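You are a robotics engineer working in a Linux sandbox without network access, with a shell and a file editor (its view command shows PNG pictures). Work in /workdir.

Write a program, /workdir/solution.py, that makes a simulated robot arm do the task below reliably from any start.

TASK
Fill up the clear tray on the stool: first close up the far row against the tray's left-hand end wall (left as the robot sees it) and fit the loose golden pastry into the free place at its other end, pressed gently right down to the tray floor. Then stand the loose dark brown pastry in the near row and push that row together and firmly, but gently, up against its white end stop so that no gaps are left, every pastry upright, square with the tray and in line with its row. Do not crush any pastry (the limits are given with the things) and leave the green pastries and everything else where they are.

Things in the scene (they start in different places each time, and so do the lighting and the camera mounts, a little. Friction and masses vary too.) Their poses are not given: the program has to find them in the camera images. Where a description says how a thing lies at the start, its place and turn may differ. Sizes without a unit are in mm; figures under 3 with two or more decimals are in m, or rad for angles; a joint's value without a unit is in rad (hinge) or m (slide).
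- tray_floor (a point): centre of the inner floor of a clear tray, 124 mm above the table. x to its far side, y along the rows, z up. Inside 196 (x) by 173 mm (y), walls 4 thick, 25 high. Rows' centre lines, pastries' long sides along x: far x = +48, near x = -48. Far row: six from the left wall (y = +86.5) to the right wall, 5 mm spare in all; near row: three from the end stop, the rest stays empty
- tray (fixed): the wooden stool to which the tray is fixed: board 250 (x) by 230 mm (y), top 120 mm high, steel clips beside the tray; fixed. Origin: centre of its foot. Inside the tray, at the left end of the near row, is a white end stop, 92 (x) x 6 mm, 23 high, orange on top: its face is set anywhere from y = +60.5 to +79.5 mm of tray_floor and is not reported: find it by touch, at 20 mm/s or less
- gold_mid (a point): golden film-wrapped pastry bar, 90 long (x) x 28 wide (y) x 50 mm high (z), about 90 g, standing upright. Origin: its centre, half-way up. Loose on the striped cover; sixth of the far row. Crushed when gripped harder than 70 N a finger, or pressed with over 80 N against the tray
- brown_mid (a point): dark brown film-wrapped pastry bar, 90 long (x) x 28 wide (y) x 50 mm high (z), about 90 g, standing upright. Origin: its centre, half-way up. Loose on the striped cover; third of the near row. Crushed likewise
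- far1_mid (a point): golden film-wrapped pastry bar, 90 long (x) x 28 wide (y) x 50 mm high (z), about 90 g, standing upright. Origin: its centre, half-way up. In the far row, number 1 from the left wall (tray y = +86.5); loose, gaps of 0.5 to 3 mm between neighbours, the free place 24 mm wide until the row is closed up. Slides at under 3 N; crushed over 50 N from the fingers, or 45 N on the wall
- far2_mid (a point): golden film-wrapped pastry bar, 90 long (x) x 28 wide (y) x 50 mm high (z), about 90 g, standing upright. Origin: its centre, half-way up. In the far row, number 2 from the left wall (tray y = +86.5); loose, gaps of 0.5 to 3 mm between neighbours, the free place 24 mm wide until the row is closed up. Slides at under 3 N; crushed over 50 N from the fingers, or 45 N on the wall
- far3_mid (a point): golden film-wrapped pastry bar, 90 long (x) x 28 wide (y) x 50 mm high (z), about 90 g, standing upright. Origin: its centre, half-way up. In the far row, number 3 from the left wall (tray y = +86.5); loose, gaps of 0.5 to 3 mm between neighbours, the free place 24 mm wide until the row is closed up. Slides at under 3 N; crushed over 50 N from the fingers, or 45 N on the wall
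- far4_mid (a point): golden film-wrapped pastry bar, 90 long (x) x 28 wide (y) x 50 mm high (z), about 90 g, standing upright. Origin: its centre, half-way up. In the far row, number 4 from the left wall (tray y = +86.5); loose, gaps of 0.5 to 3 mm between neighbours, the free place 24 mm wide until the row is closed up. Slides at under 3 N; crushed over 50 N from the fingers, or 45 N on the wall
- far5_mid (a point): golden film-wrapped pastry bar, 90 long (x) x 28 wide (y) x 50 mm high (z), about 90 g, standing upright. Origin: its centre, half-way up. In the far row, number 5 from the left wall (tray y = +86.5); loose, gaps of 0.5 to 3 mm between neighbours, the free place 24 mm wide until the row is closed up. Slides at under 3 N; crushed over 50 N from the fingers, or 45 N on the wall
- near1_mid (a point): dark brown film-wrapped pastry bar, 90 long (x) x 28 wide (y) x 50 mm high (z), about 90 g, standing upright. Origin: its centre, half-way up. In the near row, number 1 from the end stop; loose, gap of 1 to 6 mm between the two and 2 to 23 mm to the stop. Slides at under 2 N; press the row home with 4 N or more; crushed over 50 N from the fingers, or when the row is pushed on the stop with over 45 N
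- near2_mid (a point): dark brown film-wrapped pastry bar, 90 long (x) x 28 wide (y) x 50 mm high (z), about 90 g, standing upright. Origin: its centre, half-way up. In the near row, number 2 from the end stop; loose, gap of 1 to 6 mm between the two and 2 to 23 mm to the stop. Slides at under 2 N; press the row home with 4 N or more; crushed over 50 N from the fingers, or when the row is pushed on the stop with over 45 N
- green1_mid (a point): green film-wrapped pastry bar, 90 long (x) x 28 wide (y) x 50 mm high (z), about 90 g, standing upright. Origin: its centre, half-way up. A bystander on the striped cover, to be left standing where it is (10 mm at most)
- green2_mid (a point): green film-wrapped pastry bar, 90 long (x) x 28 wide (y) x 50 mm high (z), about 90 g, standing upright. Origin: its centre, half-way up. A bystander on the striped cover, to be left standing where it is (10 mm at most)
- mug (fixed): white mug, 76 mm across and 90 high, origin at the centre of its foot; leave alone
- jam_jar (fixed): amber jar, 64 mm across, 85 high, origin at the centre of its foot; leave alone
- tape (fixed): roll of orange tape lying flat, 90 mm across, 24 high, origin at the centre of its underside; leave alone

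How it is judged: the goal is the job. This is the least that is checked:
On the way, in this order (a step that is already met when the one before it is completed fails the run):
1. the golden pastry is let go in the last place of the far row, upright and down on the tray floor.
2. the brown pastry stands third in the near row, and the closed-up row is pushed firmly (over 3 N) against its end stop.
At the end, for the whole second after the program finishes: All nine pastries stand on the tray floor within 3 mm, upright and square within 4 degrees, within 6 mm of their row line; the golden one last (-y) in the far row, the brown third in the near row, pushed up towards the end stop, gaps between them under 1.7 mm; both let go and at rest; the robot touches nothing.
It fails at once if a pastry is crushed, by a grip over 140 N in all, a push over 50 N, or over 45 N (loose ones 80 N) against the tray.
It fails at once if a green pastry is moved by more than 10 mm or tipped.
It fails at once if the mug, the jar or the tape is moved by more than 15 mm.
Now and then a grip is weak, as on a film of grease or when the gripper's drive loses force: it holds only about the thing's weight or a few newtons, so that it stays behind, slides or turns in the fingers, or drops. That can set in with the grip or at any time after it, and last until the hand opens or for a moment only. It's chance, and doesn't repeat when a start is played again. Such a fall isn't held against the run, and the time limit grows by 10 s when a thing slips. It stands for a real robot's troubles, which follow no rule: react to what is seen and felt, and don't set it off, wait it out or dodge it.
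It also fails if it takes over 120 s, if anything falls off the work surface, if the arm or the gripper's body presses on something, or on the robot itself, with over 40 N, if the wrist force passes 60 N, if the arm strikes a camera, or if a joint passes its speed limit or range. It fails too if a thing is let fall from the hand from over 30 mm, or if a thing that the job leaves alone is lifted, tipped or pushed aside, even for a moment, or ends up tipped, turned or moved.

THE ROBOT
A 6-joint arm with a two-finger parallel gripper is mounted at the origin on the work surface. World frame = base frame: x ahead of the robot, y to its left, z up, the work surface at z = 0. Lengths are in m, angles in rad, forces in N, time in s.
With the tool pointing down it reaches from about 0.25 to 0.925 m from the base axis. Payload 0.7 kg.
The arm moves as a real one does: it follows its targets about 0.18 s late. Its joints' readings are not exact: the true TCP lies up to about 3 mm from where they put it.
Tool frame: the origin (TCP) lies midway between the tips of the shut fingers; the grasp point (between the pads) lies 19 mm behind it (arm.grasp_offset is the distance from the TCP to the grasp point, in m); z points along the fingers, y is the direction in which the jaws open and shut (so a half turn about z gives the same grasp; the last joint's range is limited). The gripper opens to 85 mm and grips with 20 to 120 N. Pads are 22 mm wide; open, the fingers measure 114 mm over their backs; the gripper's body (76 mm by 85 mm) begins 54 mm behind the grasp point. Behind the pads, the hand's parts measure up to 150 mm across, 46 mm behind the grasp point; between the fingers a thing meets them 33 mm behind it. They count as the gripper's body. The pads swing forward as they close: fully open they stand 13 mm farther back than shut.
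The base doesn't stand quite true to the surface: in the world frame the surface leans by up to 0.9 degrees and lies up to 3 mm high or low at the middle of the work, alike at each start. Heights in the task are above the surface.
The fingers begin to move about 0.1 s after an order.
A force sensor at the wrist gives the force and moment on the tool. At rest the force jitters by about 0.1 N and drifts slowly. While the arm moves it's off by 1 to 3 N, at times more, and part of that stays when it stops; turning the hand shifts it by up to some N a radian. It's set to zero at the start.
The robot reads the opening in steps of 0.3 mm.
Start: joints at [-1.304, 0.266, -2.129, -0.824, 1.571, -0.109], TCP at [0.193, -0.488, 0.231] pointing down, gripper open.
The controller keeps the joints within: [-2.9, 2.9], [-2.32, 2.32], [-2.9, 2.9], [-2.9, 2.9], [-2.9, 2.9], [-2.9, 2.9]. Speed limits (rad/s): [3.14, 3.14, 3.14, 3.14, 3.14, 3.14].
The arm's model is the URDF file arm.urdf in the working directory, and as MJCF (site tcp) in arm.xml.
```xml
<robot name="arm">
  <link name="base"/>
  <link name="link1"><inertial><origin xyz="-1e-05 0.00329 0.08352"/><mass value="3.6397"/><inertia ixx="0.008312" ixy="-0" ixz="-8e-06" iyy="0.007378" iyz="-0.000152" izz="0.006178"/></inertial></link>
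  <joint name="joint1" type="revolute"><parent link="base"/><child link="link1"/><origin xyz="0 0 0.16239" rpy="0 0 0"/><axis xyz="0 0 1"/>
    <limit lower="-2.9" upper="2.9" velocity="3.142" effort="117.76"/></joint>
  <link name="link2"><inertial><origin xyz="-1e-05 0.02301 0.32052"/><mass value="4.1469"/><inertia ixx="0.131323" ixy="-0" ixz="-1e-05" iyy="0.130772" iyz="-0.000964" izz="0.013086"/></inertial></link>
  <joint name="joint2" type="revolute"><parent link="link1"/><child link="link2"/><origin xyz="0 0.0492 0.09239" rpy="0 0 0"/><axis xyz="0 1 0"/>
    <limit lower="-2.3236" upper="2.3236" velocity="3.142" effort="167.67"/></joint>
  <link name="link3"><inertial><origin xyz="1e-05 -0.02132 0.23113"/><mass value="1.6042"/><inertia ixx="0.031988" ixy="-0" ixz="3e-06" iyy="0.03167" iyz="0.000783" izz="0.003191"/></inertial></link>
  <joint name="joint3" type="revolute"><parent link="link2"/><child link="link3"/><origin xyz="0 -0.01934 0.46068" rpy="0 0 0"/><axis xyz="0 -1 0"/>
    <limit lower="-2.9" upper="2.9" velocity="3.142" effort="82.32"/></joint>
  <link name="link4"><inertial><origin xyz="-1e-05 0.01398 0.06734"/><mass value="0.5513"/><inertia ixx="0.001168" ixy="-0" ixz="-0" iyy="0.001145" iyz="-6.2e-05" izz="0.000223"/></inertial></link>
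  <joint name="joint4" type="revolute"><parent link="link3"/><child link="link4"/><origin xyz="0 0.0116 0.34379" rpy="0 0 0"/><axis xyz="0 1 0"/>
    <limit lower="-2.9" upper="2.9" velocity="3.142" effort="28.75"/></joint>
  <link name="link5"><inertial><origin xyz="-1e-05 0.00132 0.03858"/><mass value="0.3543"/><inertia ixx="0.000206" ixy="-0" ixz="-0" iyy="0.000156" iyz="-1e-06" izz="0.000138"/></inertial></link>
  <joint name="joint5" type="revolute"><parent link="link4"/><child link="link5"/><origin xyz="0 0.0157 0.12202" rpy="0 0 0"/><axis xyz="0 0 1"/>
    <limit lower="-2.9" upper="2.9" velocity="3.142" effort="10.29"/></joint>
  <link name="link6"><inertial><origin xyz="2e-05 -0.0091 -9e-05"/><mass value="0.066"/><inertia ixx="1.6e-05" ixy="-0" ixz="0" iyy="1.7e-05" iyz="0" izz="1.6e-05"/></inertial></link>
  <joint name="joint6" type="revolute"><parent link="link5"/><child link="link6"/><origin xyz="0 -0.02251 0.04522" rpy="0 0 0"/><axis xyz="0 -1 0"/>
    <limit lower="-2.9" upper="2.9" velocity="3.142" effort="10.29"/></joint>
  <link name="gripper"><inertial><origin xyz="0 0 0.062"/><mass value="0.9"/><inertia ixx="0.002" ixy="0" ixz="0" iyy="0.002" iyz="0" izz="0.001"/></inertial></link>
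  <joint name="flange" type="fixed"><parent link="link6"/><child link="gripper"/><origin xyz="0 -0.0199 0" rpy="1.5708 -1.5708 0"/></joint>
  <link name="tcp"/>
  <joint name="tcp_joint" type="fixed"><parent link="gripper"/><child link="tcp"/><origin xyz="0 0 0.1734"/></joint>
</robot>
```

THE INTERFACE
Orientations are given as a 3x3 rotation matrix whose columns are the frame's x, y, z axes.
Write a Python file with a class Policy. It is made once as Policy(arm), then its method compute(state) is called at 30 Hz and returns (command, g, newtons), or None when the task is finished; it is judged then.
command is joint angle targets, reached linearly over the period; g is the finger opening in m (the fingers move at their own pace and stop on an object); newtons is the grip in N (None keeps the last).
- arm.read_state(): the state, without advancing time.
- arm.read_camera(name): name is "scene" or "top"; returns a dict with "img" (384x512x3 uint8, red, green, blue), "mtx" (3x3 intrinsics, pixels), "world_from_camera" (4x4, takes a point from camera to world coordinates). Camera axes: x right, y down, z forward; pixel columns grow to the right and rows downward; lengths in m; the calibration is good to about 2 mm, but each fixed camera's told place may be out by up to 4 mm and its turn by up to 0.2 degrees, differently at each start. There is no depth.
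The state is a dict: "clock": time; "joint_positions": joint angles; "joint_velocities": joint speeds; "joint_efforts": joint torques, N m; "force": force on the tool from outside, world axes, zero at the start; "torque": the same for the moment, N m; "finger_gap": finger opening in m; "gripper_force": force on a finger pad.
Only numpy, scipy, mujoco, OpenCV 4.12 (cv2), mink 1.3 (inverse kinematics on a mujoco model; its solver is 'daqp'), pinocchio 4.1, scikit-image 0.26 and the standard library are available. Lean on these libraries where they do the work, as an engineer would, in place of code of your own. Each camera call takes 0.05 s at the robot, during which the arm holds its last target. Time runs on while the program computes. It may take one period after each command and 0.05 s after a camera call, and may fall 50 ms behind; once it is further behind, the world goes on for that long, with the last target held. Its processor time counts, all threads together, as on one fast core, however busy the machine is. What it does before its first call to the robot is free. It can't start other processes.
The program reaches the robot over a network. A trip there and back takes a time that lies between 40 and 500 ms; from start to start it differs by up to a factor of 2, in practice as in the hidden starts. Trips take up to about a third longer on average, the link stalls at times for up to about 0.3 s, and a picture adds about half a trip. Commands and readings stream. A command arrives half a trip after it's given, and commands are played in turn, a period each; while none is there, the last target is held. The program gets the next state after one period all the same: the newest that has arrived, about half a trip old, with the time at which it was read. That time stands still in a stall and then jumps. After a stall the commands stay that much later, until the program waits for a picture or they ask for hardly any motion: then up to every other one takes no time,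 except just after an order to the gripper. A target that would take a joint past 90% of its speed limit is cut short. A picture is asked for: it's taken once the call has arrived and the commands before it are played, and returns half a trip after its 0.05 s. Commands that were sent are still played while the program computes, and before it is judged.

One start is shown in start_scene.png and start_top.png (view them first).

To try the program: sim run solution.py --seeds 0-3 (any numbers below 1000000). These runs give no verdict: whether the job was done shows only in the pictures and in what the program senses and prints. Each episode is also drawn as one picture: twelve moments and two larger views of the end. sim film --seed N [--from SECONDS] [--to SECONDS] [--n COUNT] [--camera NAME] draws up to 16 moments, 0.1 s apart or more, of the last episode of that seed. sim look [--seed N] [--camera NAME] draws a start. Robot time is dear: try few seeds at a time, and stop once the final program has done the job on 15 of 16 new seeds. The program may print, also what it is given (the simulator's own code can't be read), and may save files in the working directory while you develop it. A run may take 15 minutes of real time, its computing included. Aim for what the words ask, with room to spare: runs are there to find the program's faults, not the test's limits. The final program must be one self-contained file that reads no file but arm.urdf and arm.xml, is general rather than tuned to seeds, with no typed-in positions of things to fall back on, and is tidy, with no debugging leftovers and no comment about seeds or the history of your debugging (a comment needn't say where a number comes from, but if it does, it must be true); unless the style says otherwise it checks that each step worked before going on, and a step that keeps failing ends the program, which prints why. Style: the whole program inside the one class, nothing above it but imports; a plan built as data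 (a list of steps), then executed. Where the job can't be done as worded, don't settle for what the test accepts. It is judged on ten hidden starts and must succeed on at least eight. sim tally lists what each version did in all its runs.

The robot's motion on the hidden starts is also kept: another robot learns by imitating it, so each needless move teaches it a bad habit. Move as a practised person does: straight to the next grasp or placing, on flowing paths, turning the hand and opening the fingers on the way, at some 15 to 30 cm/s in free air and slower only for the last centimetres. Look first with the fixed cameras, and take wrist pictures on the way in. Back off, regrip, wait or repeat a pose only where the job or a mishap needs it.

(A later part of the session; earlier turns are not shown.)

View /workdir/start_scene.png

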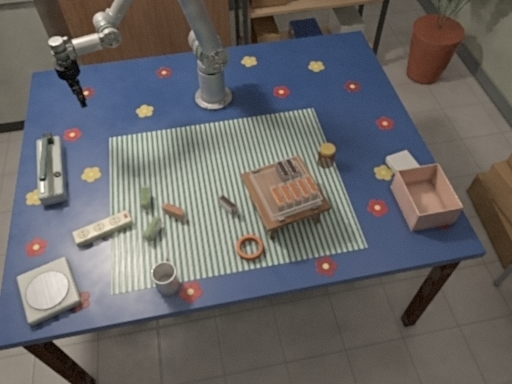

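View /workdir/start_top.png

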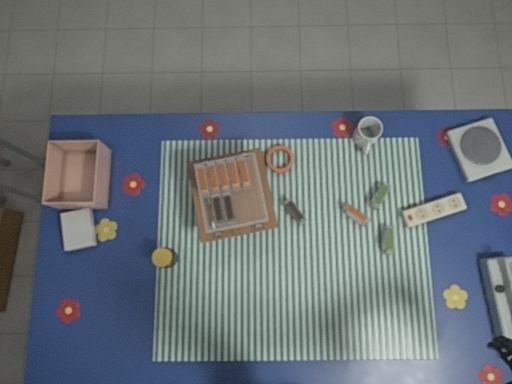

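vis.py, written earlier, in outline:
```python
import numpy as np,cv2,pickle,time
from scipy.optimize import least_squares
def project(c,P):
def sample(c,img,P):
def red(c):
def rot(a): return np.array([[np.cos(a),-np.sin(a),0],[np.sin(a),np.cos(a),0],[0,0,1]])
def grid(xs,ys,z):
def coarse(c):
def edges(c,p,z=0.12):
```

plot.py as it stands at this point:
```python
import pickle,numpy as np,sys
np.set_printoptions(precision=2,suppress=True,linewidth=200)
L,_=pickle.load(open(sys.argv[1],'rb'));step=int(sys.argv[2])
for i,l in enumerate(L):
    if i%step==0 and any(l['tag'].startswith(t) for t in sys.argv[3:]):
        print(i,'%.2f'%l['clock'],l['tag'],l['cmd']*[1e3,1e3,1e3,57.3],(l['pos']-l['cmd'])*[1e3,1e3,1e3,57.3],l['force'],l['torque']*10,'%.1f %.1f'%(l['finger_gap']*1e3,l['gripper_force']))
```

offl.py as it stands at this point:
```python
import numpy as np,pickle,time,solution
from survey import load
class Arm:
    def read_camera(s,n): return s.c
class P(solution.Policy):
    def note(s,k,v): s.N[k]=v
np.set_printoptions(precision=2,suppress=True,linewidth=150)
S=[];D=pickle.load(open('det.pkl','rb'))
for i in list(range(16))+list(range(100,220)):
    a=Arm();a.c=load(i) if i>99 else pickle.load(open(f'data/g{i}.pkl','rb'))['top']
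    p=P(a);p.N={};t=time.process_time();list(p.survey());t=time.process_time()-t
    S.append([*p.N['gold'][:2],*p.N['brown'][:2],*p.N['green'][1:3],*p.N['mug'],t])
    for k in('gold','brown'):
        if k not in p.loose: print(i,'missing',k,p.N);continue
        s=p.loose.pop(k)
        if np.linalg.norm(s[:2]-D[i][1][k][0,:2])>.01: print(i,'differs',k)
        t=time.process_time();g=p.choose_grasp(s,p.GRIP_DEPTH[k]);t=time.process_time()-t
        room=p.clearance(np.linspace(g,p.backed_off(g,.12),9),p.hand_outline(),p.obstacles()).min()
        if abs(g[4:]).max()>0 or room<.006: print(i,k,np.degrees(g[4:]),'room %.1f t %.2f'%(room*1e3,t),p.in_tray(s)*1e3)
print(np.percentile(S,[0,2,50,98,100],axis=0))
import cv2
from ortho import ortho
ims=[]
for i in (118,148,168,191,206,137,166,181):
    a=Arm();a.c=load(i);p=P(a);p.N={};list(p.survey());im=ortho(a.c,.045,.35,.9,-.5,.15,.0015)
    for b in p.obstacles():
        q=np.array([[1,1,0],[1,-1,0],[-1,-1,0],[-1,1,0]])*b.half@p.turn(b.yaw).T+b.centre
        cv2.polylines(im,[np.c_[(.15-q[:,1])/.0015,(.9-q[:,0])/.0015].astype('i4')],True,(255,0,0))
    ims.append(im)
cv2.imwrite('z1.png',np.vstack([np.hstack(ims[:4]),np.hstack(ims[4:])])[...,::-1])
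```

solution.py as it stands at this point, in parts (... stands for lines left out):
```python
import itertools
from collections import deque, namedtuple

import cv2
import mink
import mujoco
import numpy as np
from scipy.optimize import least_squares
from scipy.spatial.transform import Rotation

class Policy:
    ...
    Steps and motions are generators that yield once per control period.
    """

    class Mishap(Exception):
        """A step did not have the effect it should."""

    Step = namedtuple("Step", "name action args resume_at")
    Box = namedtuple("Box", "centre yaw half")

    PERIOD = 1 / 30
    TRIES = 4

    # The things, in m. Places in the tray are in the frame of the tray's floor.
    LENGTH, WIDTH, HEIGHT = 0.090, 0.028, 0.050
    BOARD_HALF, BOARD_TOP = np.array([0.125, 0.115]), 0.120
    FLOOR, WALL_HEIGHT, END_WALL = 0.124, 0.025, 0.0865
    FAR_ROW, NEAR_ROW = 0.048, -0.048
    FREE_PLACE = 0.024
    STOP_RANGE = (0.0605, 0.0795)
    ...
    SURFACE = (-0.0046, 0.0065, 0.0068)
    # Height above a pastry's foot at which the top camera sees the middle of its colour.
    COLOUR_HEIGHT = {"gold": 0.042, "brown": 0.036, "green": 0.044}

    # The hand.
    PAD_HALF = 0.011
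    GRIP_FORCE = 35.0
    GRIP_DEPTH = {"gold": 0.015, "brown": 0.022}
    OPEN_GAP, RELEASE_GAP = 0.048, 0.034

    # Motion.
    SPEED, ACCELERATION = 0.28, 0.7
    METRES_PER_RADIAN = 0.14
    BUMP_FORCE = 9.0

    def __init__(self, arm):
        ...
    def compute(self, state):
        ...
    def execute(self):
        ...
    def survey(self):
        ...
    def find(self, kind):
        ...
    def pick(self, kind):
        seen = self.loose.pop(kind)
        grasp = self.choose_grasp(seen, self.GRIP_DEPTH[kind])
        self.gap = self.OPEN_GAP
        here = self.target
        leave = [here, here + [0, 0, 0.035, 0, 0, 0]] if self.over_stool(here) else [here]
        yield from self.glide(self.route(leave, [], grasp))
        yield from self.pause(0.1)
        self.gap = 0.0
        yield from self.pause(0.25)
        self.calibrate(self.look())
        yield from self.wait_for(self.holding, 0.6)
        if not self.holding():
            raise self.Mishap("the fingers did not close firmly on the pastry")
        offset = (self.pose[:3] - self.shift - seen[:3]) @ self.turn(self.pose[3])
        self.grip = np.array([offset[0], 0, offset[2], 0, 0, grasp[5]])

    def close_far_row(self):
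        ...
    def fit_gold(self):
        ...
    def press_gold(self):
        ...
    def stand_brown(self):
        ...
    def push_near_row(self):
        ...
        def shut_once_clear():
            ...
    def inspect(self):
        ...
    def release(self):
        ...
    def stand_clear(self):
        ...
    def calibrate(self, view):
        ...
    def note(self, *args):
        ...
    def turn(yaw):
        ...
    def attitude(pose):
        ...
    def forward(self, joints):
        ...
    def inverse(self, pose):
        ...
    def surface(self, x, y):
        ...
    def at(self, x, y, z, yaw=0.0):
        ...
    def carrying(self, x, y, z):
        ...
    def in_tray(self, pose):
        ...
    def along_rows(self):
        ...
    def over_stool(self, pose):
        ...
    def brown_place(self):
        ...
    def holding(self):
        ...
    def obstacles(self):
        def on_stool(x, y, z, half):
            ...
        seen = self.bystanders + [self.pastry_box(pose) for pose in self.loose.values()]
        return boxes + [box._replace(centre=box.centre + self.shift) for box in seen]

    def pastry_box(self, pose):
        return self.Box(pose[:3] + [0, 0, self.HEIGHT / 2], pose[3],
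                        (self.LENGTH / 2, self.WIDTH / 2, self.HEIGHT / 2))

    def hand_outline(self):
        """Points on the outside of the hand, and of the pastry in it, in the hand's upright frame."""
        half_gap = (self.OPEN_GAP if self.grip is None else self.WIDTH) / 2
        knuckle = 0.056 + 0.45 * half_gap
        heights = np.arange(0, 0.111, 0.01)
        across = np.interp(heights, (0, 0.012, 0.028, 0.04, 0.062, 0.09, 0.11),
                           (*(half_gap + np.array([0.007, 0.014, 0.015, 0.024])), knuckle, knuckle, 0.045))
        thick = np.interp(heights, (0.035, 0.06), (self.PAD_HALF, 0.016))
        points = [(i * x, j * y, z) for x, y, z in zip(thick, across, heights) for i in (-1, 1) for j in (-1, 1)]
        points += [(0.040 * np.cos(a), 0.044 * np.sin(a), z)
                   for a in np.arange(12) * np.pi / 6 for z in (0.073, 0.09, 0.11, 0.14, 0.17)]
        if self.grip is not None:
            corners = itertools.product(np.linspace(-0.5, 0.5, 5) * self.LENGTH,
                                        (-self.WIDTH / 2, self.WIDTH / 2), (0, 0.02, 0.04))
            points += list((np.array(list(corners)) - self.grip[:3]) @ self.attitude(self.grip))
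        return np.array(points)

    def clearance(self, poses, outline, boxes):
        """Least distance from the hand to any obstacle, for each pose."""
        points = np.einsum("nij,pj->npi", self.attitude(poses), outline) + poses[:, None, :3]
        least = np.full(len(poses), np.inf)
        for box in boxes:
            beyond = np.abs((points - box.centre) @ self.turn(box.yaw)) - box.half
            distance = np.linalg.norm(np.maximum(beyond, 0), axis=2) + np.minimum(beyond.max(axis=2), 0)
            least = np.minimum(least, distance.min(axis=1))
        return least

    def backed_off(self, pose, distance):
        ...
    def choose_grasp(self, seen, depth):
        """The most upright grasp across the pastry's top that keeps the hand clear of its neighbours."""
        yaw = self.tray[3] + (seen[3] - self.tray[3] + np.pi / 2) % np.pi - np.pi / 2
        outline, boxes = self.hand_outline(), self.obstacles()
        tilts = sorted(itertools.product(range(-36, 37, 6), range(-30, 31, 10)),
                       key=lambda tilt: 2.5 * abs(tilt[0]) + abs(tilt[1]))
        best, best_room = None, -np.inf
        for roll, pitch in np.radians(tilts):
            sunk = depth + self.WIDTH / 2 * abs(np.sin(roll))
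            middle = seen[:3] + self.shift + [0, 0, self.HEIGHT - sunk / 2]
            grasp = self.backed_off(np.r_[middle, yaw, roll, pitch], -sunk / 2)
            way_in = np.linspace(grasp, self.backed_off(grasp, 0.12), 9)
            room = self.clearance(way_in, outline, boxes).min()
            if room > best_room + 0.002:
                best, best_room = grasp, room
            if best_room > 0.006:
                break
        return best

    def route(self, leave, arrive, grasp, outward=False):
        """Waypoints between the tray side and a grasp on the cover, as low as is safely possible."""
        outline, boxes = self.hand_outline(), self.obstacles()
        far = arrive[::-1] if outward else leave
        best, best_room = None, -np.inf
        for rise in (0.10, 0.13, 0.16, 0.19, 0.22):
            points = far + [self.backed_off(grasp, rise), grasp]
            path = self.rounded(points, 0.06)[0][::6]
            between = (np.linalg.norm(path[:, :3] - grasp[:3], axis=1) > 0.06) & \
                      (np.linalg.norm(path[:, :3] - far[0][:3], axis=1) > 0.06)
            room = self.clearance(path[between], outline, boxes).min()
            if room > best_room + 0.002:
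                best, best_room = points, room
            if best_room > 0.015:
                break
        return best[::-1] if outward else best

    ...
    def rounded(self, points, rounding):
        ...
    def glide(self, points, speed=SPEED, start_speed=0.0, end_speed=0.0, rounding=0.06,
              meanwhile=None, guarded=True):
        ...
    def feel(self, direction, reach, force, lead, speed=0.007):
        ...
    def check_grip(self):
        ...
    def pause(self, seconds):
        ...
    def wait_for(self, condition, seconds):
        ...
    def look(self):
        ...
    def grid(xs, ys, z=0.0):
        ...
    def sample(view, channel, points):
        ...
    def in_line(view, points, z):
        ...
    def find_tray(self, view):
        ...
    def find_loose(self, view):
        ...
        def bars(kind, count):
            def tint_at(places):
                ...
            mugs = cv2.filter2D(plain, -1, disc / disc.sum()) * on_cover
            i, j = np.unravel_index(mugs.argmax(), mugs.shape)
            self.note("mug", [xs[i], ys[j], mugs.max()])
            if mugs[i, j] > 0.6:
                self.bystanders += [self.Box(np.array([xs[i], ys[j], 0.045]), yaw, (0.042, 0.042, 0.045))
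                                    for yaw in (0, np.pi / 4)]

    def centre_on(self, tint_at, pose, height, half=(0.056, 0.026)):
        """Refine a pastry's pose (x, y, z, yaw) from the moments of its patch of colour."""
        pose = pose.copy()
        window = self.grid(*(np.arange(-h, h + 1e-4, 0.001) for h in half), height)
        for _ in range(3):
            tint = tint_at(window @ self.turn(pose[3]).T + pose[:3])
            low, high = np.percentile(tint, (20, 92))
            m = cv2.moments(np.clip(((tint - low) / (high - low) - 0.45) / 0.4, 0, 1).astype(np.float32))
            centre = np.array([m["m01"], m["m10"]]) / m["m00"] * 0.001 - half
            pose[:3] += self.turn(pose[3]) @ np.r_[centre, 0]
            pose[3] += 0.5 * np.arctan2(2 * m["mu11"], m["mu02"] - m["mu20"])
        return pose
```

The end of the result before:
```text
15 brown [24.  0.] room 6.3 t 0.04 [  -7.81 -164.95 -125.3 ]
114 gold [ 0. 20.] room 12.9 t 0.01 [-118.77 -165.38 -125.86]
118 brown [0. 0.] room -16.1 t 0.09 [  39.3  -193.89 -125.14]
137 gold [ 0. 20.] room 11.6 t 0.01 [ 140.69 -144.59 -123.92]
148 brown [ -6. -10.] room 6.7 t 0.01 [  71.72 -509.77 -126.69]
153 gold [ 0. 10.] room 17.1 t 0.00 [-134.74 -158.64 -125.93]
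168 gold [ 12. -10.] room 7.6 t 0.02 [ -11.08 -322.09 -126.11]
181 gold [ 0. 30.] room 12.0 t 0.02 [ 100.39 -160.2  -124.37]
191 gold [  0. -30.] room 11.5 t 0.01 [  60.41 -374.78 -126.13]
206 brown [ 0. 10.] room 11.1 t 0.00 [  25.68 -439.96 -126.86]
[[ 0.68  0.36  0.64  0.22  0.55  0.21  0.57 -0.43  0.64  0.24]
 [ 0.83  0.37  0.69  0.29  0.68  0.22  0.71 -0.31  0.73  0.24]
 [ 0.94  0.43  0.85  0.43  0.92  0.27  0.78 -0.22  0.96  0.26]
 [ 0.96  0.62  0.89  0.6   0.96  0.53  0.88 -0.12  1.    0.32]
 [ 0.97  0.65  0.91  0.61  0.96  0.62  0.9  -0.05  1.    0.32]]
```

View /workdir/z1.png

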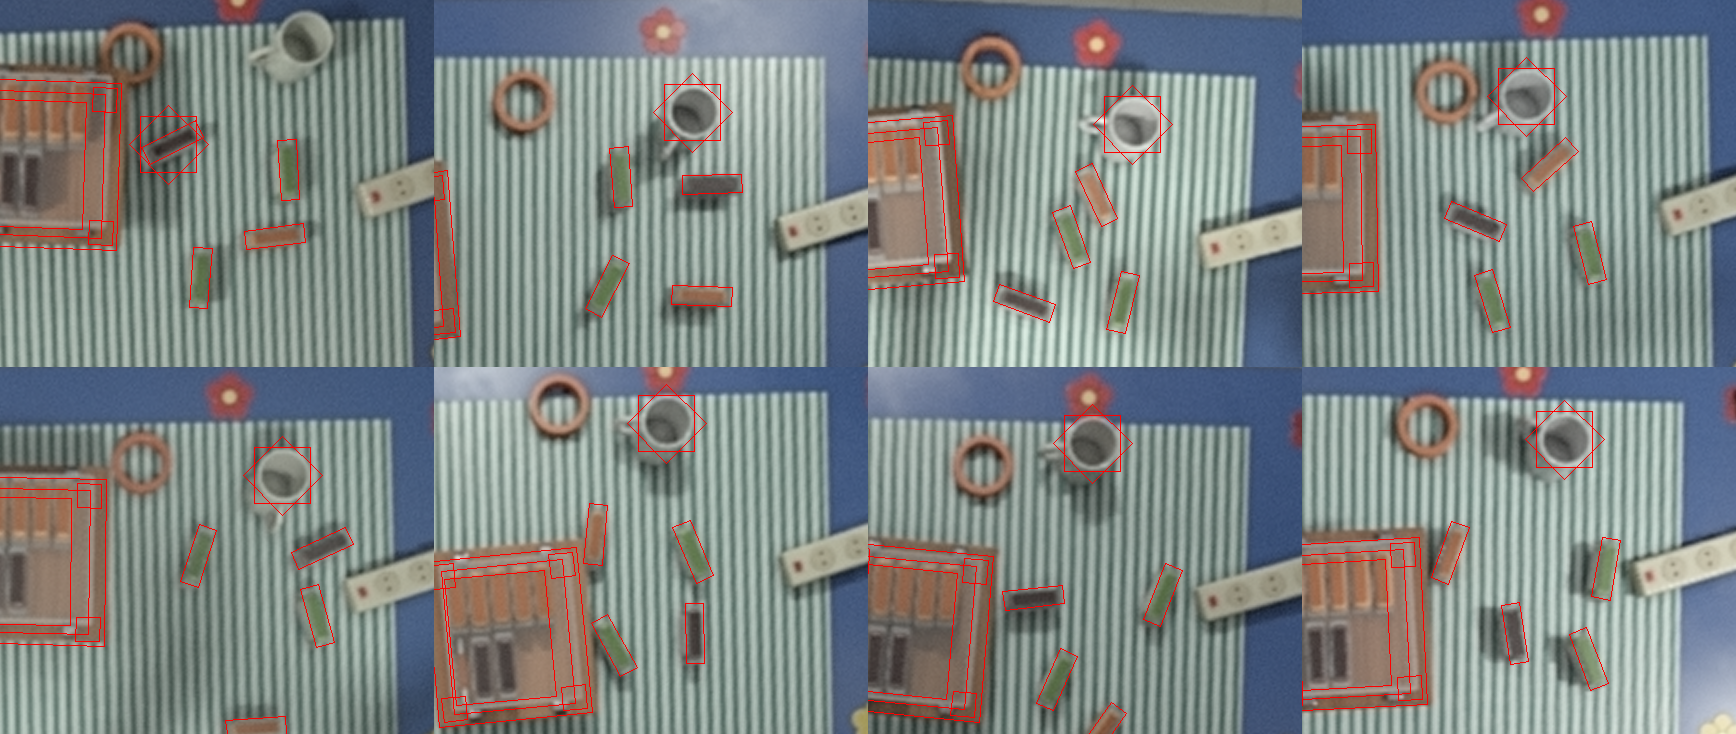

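```bash
cd /workdir; python - <<'E'
s=open('solution.py').read()
s=s.replace('namedtuple("Box", "centre yaw half")','namedtuple("Box", "centre yaw half radius", defaults=(0.0,))')
s=s.replace('''            distance = np.linalg.norm(np.maximum(beyond, 0), axis=2) + np.minimum(beyond.max(axis=2), 0)
''','''            beside = np.linalg.norm(np.maximum(beyond[..., :2], 0), axis=2) - box.radius
            distance = np.hypot(np.maximum(beside, 0), np.maximum(beyond[..., 2], 0))
''')
a=s.index('            plain = ');b=s.index('    def centre_on')
s=s[:a]+'''            plain = np.clip(red / 0.06, 0, 1) * (np.abs(yellow) < 0.1)
            mugs = cv2.filter2D(plain, -1, disc / disc.sum()) * on_cover
            for pose in self.loose.values():
                mugs[np.linalg.norm(points[..., :2] - pose[:2], axis=-1) < 0.05] = 0
            i, j = np.unravel_index(mugs.argmax(), mugs.shape)
            self.note("mug", [xs[i], ys[j], mugs.max()])
            if mugs[i, j] > 0.6:
                self.bystanders.append(self.Box(np.array([xs[i], ys[j], 0.045]), 0, (0, 0, 0.045), 0.044))

'''+s[b:]
s=s.replace('OPEN_GAP, RELEASE_GAP = 0.048, 0.034','OPEN_GAPS, RELEASE_GAP = (0.048, 0.042), 0.034')
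s=s.replace('''        grasp = self.choose_grasp(seen, self.GRIP_DEPTH[kind])
        self.gap = self.OPEN_GAP
''','''        grasp, self.gap = self.choose_grasp(seen, self.GRIP_DEPTH[kind])
''')
s=s.replace('def hand_outline(self):','def hand_outline(self, gap):').replace('half_gap = (self.OPEN_GAP if self.grip is None else self.WIDTH) / 2','half_gap = gap / 2')
s=s.replace('''        outline, boxes = self.hand_outline(), self.obstacles()
        tilts = sorted(itertools.product(range(-36, 37, 6), range(-30, 31, 10)),
                       key=lambda tilt: 2.5 * abs(tilt[0]) + abs(tilt[1]))
        best, best_room = None, -np.inf
        for roll, pitch in np.radians(tilts):
''','''        outlines, boxes = {gap: self.hand_outline(gap) for gap in self.OPEN_GAPS}, self.obstacles()
        options = itertools.product(np.radians(range(-36, 37, 6)), np.radians(range(-30, 31, 10)), self.OPEN_GAPS)
        best, best_room = None, -np.inf
        for roll, pitch, gap in sorted(options, key=lambda o: 2.5 * abs(o[0]) + abs(o[1]) - 20 * o[2]):
''')
s=s.replace('''self.clearance(way_in, outline, boxes).min()
            if room > best_room + 0.002:
                best, best_room = grasp, room''','''self.clearance(way_in, outlines[gap], boxes).min()
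            if room > best_room + 0.001:
                best, best_room = (grasp, gap), room''')
s=s.replace('outline, boxes = self.hand_outline(), self.obstacles()\n        far','outline, boxes = self.hand_outline(max(self.gap, self.WIDTH)), self.obstacles()\n        far')
open('solution.py','w').write(s)
s=open('offl.py').read().replace('g=p.choose','g,gap=p.choose').replace('hand_outline()','hand_outline(gap)');s=s[:s.index('import cv2')];open('offl.py','w').write(s)
E
python offl.py; cat > go.sh <<'E'
cat solution.py devtail.py > dev.py; sim run dev.py --seeds $1
E
sh go.sh 0-1
```

```text
15 brown [12. 30.] room 6.0 t 0.06 [  -7.81 -164.95 -125.3 ]
114 gold [ 0. 20.] room 12.9 t 0.01 [-118.77 -165.38 -125.86]
137 gold [ 0. 20.] room 11.6 t 0.01 [ 140.69 -144.59 -123.92]
153 gold [ 0. 10.] room 17.1 t 0.00 [-134.74 -158.64 -125.93]
181 gold [ 0. 30.] room 12.0 t 0.02 [ 100.39 -160.2  -124.37]
183 brown [-6.  0.] room 7.0 t 0.00 [   2.3  -431.99 -127.22]
191 gold [  0. -10.] room 7.8 t 0.00 [  60.41 -374.78 -126.13]
[[ 0.68  0.36  0.64  0.22  0.55  0.21  0.51 -0.47  0.83  0.24]
 [ 0.83  0.37  0.69  0.29  0.68  0.22  0.56 -0.43  0.86  0.24]
 [ 0.94  0.43  0.85  0.43  0.92  0.27  0.77 -0.23  0.97  0.26]
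 [ 0.96  0.62  0.89  0.6   0.96  0.53  0.86 -0.14  1.    0.33]
 [ 0.97  0.65  0.91  0.61  0.96  0.62  0.9  -0.05  1.    0.34]]
seed 0: stopped at 20.66 s: the force at the wrist passed 60 N (20.66 s, 0.31 s of it while the program computed)
  peaks (forces smoothed over 0.04 s; joint_speed as a share of its limit): {'wrist_N': 61.39, 'joint_speed': 0.19}
  printed:
      note 0.0 gold [0.95 0.46 0.39 0.29] [0. 0. 0.]
      note 0.0 brown [0.82 0.43 0.2  0.15] [0. 0. 0.]
      note 0.0 green [0.94 0.94 0.3  0.26 0.23] [0. 0. 0.]
      note 0.0 mug [ 0.76 -0.2   0.97] [0. 0. 0.]
      note 9.0 row -0.19 [-2.7 -8.2  0.8]
      note 13.5 top -0.04 [-7.5 -1.9  8.4]
seed 1: ran (45.99 s, 0.23 s of it while the program computed)
  peaks (forces smoothed over 0.04 s; joint_speed as a share of its limit): {'wrist_N': 32.56, 'joint_speed': 0.63}
  printed:
      note 0.0 gold [0.94 0.44 0.44 0.28] [0. 0. 0.]
      note 0.0 brown [0.9  0.43 0.42 0.15] [0. 0. 0.]
      note 0.0 green [0.93 0.92 0.55 0.28 0.26] [0. 0. 0.]
      note 0.0 mug [ 0.75 -0.24  0.98] [0. 0. 0.]
      note 11.2 row -4.74 [  3.1 -12.9   0.4]
      note 25.6 top 0.47 [  2.3 -27.6  13.9]
      saved 501_285
      note 33.3 floor 0.13 [-0.4  1.3  1.4]
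      note 42.2 stop 15.84 [ -0.8 -11.    5.2]
    The tray is filled.
      saved 501_285
seed 0 drawn, picture: /workdir/pics/film_21_0.png
seed 1 drawn, picture: /workdir/pics/film_21_1.png
2 run
```

```bash
cd /workdir; cat > plot.py <<'E'
import pickle,numpy as np,sys
from vis import rot
np.set_printoptions(precision=1,suppress=True,linewidth=200)
L,_,T,_=pickle.load(open('runs/'+sys.argv[1]+'.pkl','rb'));step=int(sys.argv[2]);R=rot(T[3])
for i,l in enumerate(L):
    if i%step==0 and float(sys.argv[3])<=l['clock']<=float(sys.argv[4]):
        print('%.2f'%l['clock'],l['tag'],(l['cmd'][:3]-T[:3])@R*1e3,(l['pos'][:3]-T[:3])@R*1e3,l['force']@R,'%.1f %.1f'%(l['finger_gap']*1e3,l['gripper_force']))
E
python plot.py 501_285 9 0 50; sim film --seed 0 --from 17 --to 20.7 --n 8
```

View /workdir/pics/film_21_0.png

```text
0.00 survey [-444.8 -704.3  106.2] [-444.8 -704.3  106.2] [0. 0. 0.] 85.3 0.0
0.72 pick gold [-420.2 -696.4  100.4] [-444.8 -704.3  106.2] [-0.1 -0.   0.1] 85.3 0.0
1.05 pick gold [-357.2 -676.1   85.5] [-430.8 -701.7  105.7] [-0.8 -0.2  0.7] 48.1 0.0
1.33 pick gold [-291.5 -655.    69.9] [-382.2 -686.    93.6] [0.8 0.1 0.6] 48.1 0.0
1.62 pick gold [-225.8 -633.9   54.3] [-318.6 -665.4   78.4] [ 0.2  1.2 -0.4] 48.1 0.0
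1.94 pick gold [-160.1 -612.7   38.8] [-250.6 -640.1   59.5] [ 2.1  1.7 -0.3] 48.1 0.0
2.25 pick gold [ -94.4 -591.6   23.2] [-183.4 -618.6   43.6] [ 1.8  1.6 -0.5] 48.1 0.0
2.49 pick gold [ -43.6 -575.3    1.5] [-132.1 -602.3   31.7] [ 0.9  2.2 -0.1] 48.1 0.0
2.85 pick gold [ -28.8 -570.5  -51. ] [ -60.3 -579.7   11.7] [1.2 1.8 0.7] 48.1 0.0
3.14 pick gold [ -28.8 -570.5  -83.4] [ -32.7 -570.6  -28. ] [0.6 2.3 0.4] 48.1 0.0
3.44 pick gold [ -28.8 -570.5  -92.3] [ -28.6 -571.1  -72.5] [0.3 1.9 0.3] 48.1 0.0
3.75 pick gold [ -28.8 -570.5  -92.3] [ -28.2 -571.2  -89.1] [ 0.8  2.2 -0.4] 48.1 0.0
4.35 close far row [ -28.8 -570.5  -82.6] [ -28.4 -571.   -91.6] [-0.   2.5  1.1] 27.0 37.8
4.64 close far row [ -28.6 -568.9  -26.5] [ -28.9 -570.5  -91.6] [1.1 1.5 1.2] 27.0 37.9
4.94 close far row [ -23.  -536.2   11.1] [ -31.9 -567.7  -53. ] [ 0.5  1.8 -0.3] 27.0 37.6
5.24 close far row [ -10.5 -463.4   26.3] [ -26.4 -552.8   -4.4] [ 0.6  2.  -0.8] 27.0 37.6
5.54 close far row [   3.2 -383.4   40.2] [ -16.3 -495.6   18. ] [ 1.2  1.7 -0.1] 27.0 37.6
5.85 close far row [  16.9 -303.4   54.1] [  -2.8 -418.6   31.9] [ 0.4  1.8 -0.9] 27.0 37.6
6.12 close far row [  30.6 -223.4   68.1] [   9.7 -345.5   44.7] [ 0.8  2.3 -0.8] 27.0 37.6
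6.40 close far row [  44.  -143.6   80.3] [  19.6 -271.7   55.4] [ 0.5  2.7 -0.6] 27.0 37.6
6.74 close far row [ 48.1 -98.3  73.2] [  34.4 -181.1   70.3] [0.5 0.7 0. ] 27.0 37.6
7.04 close far row [ 48.1 -85.6  66.4] [  43.9 -115.1   78. ] [ 1.3  2.3 -0.6] 27.0 37.6
7.35 close far row [ 48.1 -79.8  65.8] [ 46.6 -90.5  68.2] [ 0.2  1.3 -0.7] 27.0 37.6
7.66 close far row [ 48.1 -73.8  65.8] [ 47.8 -82.6  65.7] [ 0.3  1.2 -0.5] 27.0 37.6
7.95 close far row [ 48.1 -71.5  65.8] [ 48.3 -76.6  65.9] [ 0.9  0.4 -0.7] 27.0 37.6
8.25 close far row [ 48.1 -70.6  65.8] [ 48.6 -72.8  66.1] [ 0.8 -3.7 -0.7] 27.0 37.6
8.56 close far row [ 48.1 -70.4  65.8] [ 48.8 -72.7  66.1] [ 0.6 -5.9 -0.5] 27.0 37.6
8.84 close far row [ 48.1 -70.1  65.8] [ 48.9 -72.6  66.2] [ 0.7 -6.6 -0.2] 27.0 37.6
9.15 close far row [ 48.1 -69.7  65.8] [ 49.  -72.6  66.2] [ 0.9 -7.5 -0.2] 27.0 37.6
9.43 close far row [ 48.1 -69.4  65.8] [ 49.  -72.5  66.2] [ 0.6 -8.1 -0.3] 27.0 37.6
9.75 close far row [ 48.1 -69.1  65.8] [ 49.1 -72.5  66.2] [ 0.8 -9.2  0.2] 27.0 37.7
10.03 close far row [ 48.1 -68.7  65.8] [ 49.1 -72.4  66.3] [ 0.7 -9.8  0.1] 27.0 37.7
10.36 close far row [ 48.1 -68.3  65.8] [ 49.2 -72.4  66.3] [  0.6 -10.8   0.1] 27.0 37.7
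10.63 close far row [ 48.1 -68.   65.8] [ 49.2 -72.3  66.4] [  0.8 -11.5   0.1] 27.0 37.7
10.95 close far row [ 48.1 -67.7  65.8] [ 49.2 -72.3  66.4] [  0.8 -12.5   0.4] 27.0 37.7
11.23 fit gold [ 48.1 -67.6  65.4] [ 49.2 -72.2  66.5] [  0.5 -13.4   0.4] 27.0 37.7
11.50 fit gold [ 48.1 -67.6  62.5] [ 49.3 -72.2  66.5] [  0.6 -13.7   0.3] 27.0 37.7
11.86 fit gold [ 48.1 -67.6  60. ] [ 49.3 -72.2  64. ] [ -0.5 -14.3   1.7] 27.0 37.9
12.12 fit gold [ 48.1 -67.6  58.4] [ 50.2 -72.2  62.4] [ -1.7 -15.    1.8] 27.0 38.0
12.44 fit gold [ 48.1 -67.6  57. ] [ 51.1 -72.2  61. ] [ -2.  -15.8   2.1] 27.0 38.0
12.76 fit gold [ 48.1 -67.6  56. ] [ 51.6 -72.2  60. ] [ -1.  -15.6   2.4] 27.0 38.1
13.03 fit gold [ 48.1 -67.6  55.2] [ 51.7 -72.2  59.2] [ -0.6 -15.9   2.4] 27.0 38.1
13.34 fit gold [ 48.1 -67.6  54.2] [ 51.8 -72.3  58.2] [ -0.  -16.    2.3] 27.0 38.0
13.65 fit gold [ 48.1 -67.6  53.2] [ 51.9 -72.3  57.2] [  0.3 -16.3   2.1] 27.0 38.0
13.95 fit gold [ 48.1 -67.6  53. ] [ 51.9 -72.3  56.4] [  0.1 -16.5   2. ] 27.0 38.0
14.25 fit gold [ 48.1 -67.6  53. ] [ 51.9 -72.3  55.8] [  0.2 -16.6   2.2] 27.0 38.0
14.56 fit gold [ 48.1 -67.6  53. ] [ 51.9 -72.3  55.8] [  0.2 -16.6   2.2] 27.0 38.0
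14.83 fit gold [ 48.1 -67.6  53. ] [ 51.9 -72.3  55.8] [  0.1 -16.7   2.1] 27.0 38.0
15.14 press gold [ 48.1 -67.6  53. ] [ 51.5 -68.6  55.8] [ 1.9 -5.6  1.6] 34.1 3.5
15.43 press gold [ 48.1 -67.6  53. ] [ 51.6 -70.9  55.7] [  1.5 -20.9   4.1] 27.3 34.1
15.73 press gold [ 48.1 -67.6  53. ] [ 51.6 -70.9  55.7] [  1.4 -20.7   4. ] 27.3 34.2
16.02 press gold [ 48.1 -67.6  53. ] [ 51.6 -70.9  55.7] [  1.3 -20.7   4.2] 27.3 34.2
16.34 press gold [ 48.1 -67.6  53. ] [ 51.6 -70.9  55.7] [  1.3 -20.9   4. ] 27.3 34.2
16.62 press gold [ 48.1 -67.6  53. ] [ 51.6 -70.9  55.7] [  1.3 -20.7   4. ] 27.3 34.2
16.94 press gold [ 48.1 -67.6  52.7] [ 51.6 -70.9  55.7] [  1.2 -20.8   4.2] 27.3 34.2
17.24 press gold [ 48.1 -67.6  52.5] [ 51.6 -70.9  55.7] [  1.4 -20.7   3.9] 27.3 34.2
17.51 press gold [ 48.1 -67.6  52.2] [ 51.6 -70.9  55.7] [  1.3 -20.7   3.9] 27.3 34.2
17.86 press gold [ 48.1 -67.6  51.8] [ 51.7 -70.9  55.6] [ -1.  -21.4   7.1] 27.3 34.4
18.16 press gold [ 48.1 -67.6  51.4] [ 51.8 -70.9  55.5] [ -1.9 -22.1   7.2] 27.3 34.3
18.43 press gold [ 48.1 -67.6  51. ] [ 51.8 -71.   55.3] [ -1.1 -22.5   7.9] 27.3 34.4
18.75 press gold [ 48.1 -67.6  50.9] [ 52. -71.  55.] [ -1.6 -23.    9.1] 27.3 34.4
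19.04 press gold [ 48.1 -67.6  50.8] [ 52.  -71.   54.8] [ -1.5 -23.2   8.9] 27.3 34.4
19.35 press gold [ 48.1 -67.6  50.6] [ 52.  -71.   54.8] [ -1.7 -22.9   8.9] 27.3 34.4
19.60 press gold [ 48.1 -67.6  50.3] [ 52.  -71.   54.8] [ -1.5 -23.1   9. ] 27.3 34.4
19.95 press gold [ 48.1 -67.6  49.7] [ 52.1 -71.1  54.4] [ -1.  -23.5   8.3] 27.3 34.2
20.23 press gold [ 48.1 -67.6  49.5] [ 52.2 -71.1  54. ] [ -0.3 -23.8   8.2] 27.3 34.2
20.54 press gold [ 48.1 -67.6  49.5] [ 52.3 -71.1  53.9] [ -1.3 -23.9   9.5] 27.3 34.3
20.82 press gold [ 48.1 -67.6  49.2] [ 52.3 -71.1  53.9] [ -1.2 -23.9   9.5] 27.3 34.3
21.13 press gold [ 48.1 -67.6  48.7] [ 52.3 -71.2  53.7] [ -0.6 -24.    9. ] 27.3 34.3
21.42 press gold [ 48.1 -67.6  48.5] [ 52.4 -71.2  53.3] [ -1.1 -24.5   9.5] 27.3 34.3
21.74 press gold [ 48.1 -67.6  48.2] [ 52.5 -71.2  52.9] [ -0.9 -25.    9.7] 27.3 34.3
22.02 press gold [ 48.1 -67.6  48.1] [ 52.5 -71.2  52.9] [ -0.9 -25.1   9.9] 27.3 34.3
22.36 press gold [ 48.1 -67.6  47.8] [ 52.5 -71.2  52.9] [ -0.7 -25.1   9.9] 27.3 34.3
22.66 press gold [ 48.1 -67.6  47.3] [ 52.5 -71.3  52.3] [ -0.4 -25.6  10.1] 27.3 34.2
22.93 press gold [ 48.1 -67.6  47. ] [ 52.6 -71.4  51.9] [ -0.7 -26.   10.8] 27.3 34.2
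23.25 press gold [ 48.1 -67.6  46.9] [ 52.7 -71.4  51.7] [ -0.7 -26.3  10.8] 27.3 34.2
23.55 press gold [ 48.1 -67.6  46.8] [ 52.7 -71.4  51.7] [ -0.5 -26.1  10.9] 27.3 34.2
23.85 press gold [ 48.1 -67.6  46.5] [ 52.7 -71.4  51.7] [ -0.6 -26.3  10.7] 27.3 34.2
24.12 press gold [ 48.1 -67.6  46. ] [ 52.7 -71.4  51.4] [ -0.2 -26.5  10.6] 27.3 34.2
24.44 press gold [ 48.1 -67.6  45.7] [ 52.8 -71.5  51. ] [  0.1 -26.8  10.1] 27.3 34.1
24.73 press gold [ 48.1 -67.6  45.5] [ 52.8 -71.5  50.7] [ -0.7 -26.9  11.5] 27.3 34.0
25.03 press gold [ 48.1 -67.6  45.4] [ 52.8 -71.5  50.7] [ -0.8 -26.9  11.3] 27.3 34.0
25.35 press gold [ 48.1 -67.6  45.1] [ 52.8 -71.5  50.6] [ -1.  -27.3  11.3] 27.3 34.0
25.65 pick brown [ 48.1 -67.6  46.5] [ 52.9 -71.5  50.5] [ -3.3 -27.7  13.5] 27.3 35.6
25.95 pick brown [ 45.8 -73.   70.6] [ 52.5 -69.6  50.1] [ 2.7 -4.6  0.7] 33.3 3.7
26.25 pick brown [  23.2 -125.2   64.2] [ 45.9 -67.4  61.6] [1.6 1.5 0. ] 48.1 0.0
26.55 pick brown [  -6.8 -194.6   45.2] [ 34.9 -97.4  70.1] [ 0.3  1.6 -0.1] 48.1 0.0
26.80 pick brown [ -36.7 -264.1   26.2] [  12.  -152.2   56.7] [-0.   0.8  0.5] 48.1 0.0
27.16 pick brown [ -63.2 -325.4    6.1] [ -21.1 -229.3   37.2] [1.4 1.3 0.3] 48.1 0.0
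27.44 pick brown [ -74.6 -351.9  -36.6] [ -45.9 -288.9   23.4] [ 0.2  0.9 -0.1] 48.1 0.0
27.75 pick brown [ -74.9 -352.6  -82.3] [ -66.9 -339.    -3.5] [0.  0.5 0.5] 48.1 0.0
28.05 pick brown [ -74.9 -352.6  -96.6] [ -72.9 -352.8  -54.6] [ 0.8  0.5 -0.5] 48.1 0.0
28.35 pick brown [ -74.9 -352.6  -98. ] [ -73.7 -352.9  -86.4] [ 0.9  0.2 -0.1] 48.1 0.0
28.98 stand brown [ -74.9 -352.6  -96.4] [ -74.4 -352.7  -97.3] [0.3 0.4 3.5] 27.3 35.6
29.30 stand brown [ -74.9 -352.6  -51.2] [ -74.4 -352.7  -97.3] [-1.1  0.9  8.4] 27.3 36.2
29.61 stand brown [ -73.2 -333.     1.6] [ -77.3 -351.3  -74.7] [ 1.3  0.1 -1.6] 27.3 35.0
29.89 stand brown [ -67.8 -272.4   31.2] [ -79.  -345.8  -21.2] [ 1.2 -0.2 -0.7] 27.3 35.0
30.21 stand brown [ -61.3 -199.1   57.9] [ -74.3 -297.8   17.6] [ 0.5  0.7 -1.6] 27.3 35.0
30.52 stand brown [ -54.8 -125.8   84.7] [ -67.3 -226.3   44.4] [ 0.2  0.  -1.3] 27.3 35.0
30.79 stand brown [-49.2 -63.4 100.7] [ -60.6 -160.2   68.5] [-0.1  0.2  0.1] 27.3 35.0
31.12 stand brown [-47.6 -44.7  68.2] [-53.  -85.9  93.7] [ 1.3  1.7 -1.8] 27.3 35.0
31.41 stand brown [-47.6 -44.7  39.6] [-46.5 -50.3  85.3] [1.1 1.9 0.6] 27.3 35.0
31.70 stand brown [-47.6 -44.7  32.2] [-46.  -46.4  48.8] [ 0.2  1.2 -1.1] 27.3 35.0
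32.02 stand brown [-47.6 -44.7  32.2] [-47.2 -45.1  34. ] [ 0.7  1.6 -1.2] 27.3 35.0
32.28 stand brown [-47.6 -44.7  31. ] [-47.4 -44.7  32.5] [ 0.7  1.5 -1. ] 27.3 35.0
32.61 stand brown [-47.6 -44.7  29.8] [-47.6 -44.6  31.3] [ 0.5  1.5 -0.9] 27.3 35.0
32.91 stand brown [-47.6 -44.7  28.8] [-47.6 -44.7  30.3] [ 0.6  1.5 -0.7] 27.3 35.0
33.21 stand brown [-47.6 -44.7  27.9] [-47.4 -44.7  29.4] [0.1 1.5 0.8] 27.3 35.1
33.51 stand brown [-47.6 -44.7  27.9] [-46.7 -44.6  29.1] [-1.5  1.2  6.5] 27.3 35.9
33.81 push near row [-47.6 -44.7  52.2] [-47.5 -44.7  27.7] [ 0.8  1.3 -0.1] 34.1 0.0
34.09 push near row [-47.6 -48.6  64.5] [-51.6 -45.4  32.4] [ 0.1  1.3 -0.8] 34.1 0.0
34.42 push near row [-47.8 -59.4  64.5] [-50.1 -45.2  60.1] [ 0.5  1.7 -0.4] 1.0 0.0
34.68 push near row [-47.9 -70.3  64.5] [-49.1 -50.3  62.5] [0.5 1.5 0.2] 0.0 0.0
35.00 push near row [-48.  -74.7  55.1] [-48.4 -61.6  63. ] [-0.5  1.4  0.4] 0.0 0.0
35.30 push near row [-48.  -74.7  22.3] [-48.4 -69.4  62.8] [-0.5  2.3 -0.1] 0.0 0.0
35.61 push near row [-48.  -74.7  12.7] [-47.9 -70.8  36.1] [-0.8  1.9  0.1] 0.0 0.0
35.89 push near row [-48.  -71.6  12.5] [-48.  -73.1  17.1] [-1.1  2.3  0.1] 0.0 0.0
36.21 push near row [-48.  -66.2  12.5] [-47.8 -74.   12.8] [-0.7  2.1 -0. ] 0.0 0.0
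36.51 push near row [-48.  -60.8  12.5] [-48.8 -70.8  11.9] [-0.9  2.1 -0. ] 0.0 0.0
36.76 push near row [-48.  -55.4  12.5] [-48.6 -64.6  12.2] [-0.8  1.9 -0. ] 0.0 0.1
37.12 push near row [-48.  -50.   12.5] [-48.1 -57.6  12.4] [-0.9  2.1 -0.4] 0.0 0.1
37.39 push near row [-48.  -44.7  12.5] [-48.  -52.7  12.5] [-0.6  2.6 -0.2] 0.0 0.1
37.72 push near row [-48.  -43.2  12.5] [-48.  -46.8  12.5] [-0.5  2.2 -0.3] 0.0 0.1
38.01 push near row [-48.  -41.6  12.5] [-48.  -43.6  12.5] [-0.6  1.8 -0. ] 0.0 0.3
38.31 push near row [-48.  -39.8  12.5] [-48.  -42.4  12.5] [-0.4  1.2  0.1] 0.0 0.3
38.61 push near row [-48.  -37.8  12.5] [-48.  -40.4  12.5] [-0.5  1.5 -0.2] 0.0 0.3
38.90 push near row [-48.  -36.   12.5] [-48.  -38.6  12.5] [-0.9  1.6 -0.3] 0.0 0.3
39.18 push near row [-48.  -35.5  12.5] [-48.  -37.1  12.5] [-0.5  1.6  0.2] 0.0 0.4
39.50 push near row [-48.  -33.7  12.5] [-48.  -36.3  12.5] [-1.   1.5 -0. ] 0.0 0.4
39.81 push near row [-48.  -32.3  12.5] [-48.  -34.9  12.5] [-0.7  1.7  0.2] 0.0 0.4
40.12 push near row [-48.  -30.9  12.5] [-48.  -33.4  12.5] [-1.1  1.6  0.1] 0.0 0.4
40.42 push near row [-48.  -29.2  12.5] [-48.  -31.6  12.5] [-1.   1.7  0. ] 0.0 0.4
40.69 push near row [-48.  -27.3  12.5] [-48.  -29.9  12.5] [-0.9  1.5  0.1] 0.0 0.4
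41.01 push near row [-48.  -25.2  12.5] [-48.  -27.8  12.5] [-0.4  1.7  0. ] 0.0 0.4
41.31 push near row [-48.  -23.5  12.5] [-48.  -26.1  12.5] [-0.3  1.3 -0. ] 0.0 0.4
41.61 push near row [-48.  -22.1  12.5] [-48.  -24.3  12.5] [-0.9  1.7  0.4] 0.0 0.4
41.91 push near row [-48.  -20.8  12.5] [-47.7 -23.4  12.6] [-1.5 -5.2  3. ] -0.0 3.6
42.20 push near row [-48.  -20.8  12.5] [-47.6 -23.4  12.6] [ -2.8 -10.6   5.1] -0.0 6.4
42.50 inspect [-48.  -36.2  20.8] [-47.6 -23.4  12.6] [ -3.  -10.8   5.3] -0.0 6.5
42.80 inspect [-48.2 -41.1  73.4] [-46.8 -26.1  13. ] [-0.4  2.  -0.4] 0.0 0.0
43.11 inspect [-54.9 -78.5  91.2] [-50.6 -37.2  50. ] [-1.4  2.9  0. ] 0.0 0.0
43.41 inspect [ -69.  -155.7  103. ] [-50.8 -57.8  85.8] [-0.8  2.9  0.9] 0.0 0.0
43.72 inspect [ -75.9 -193.3  108.7] [ -61.7 -128.4   99.6] [-0.8  2.1  1. ] 0.0 0.0
44.02 inspect [ -77.9 -204.1  110.4] [ -71.9 -182.7  108. ] [-0.8  2.2  0.4] 0.0 0.0
44.29 inspect [ -78.  -204.7  110.5] [ -76.7 -200.3  110. ] [-1.1  2.4 -0.4] 0.0 0.0
picture: /workdir/pics/part_1_0.png
```

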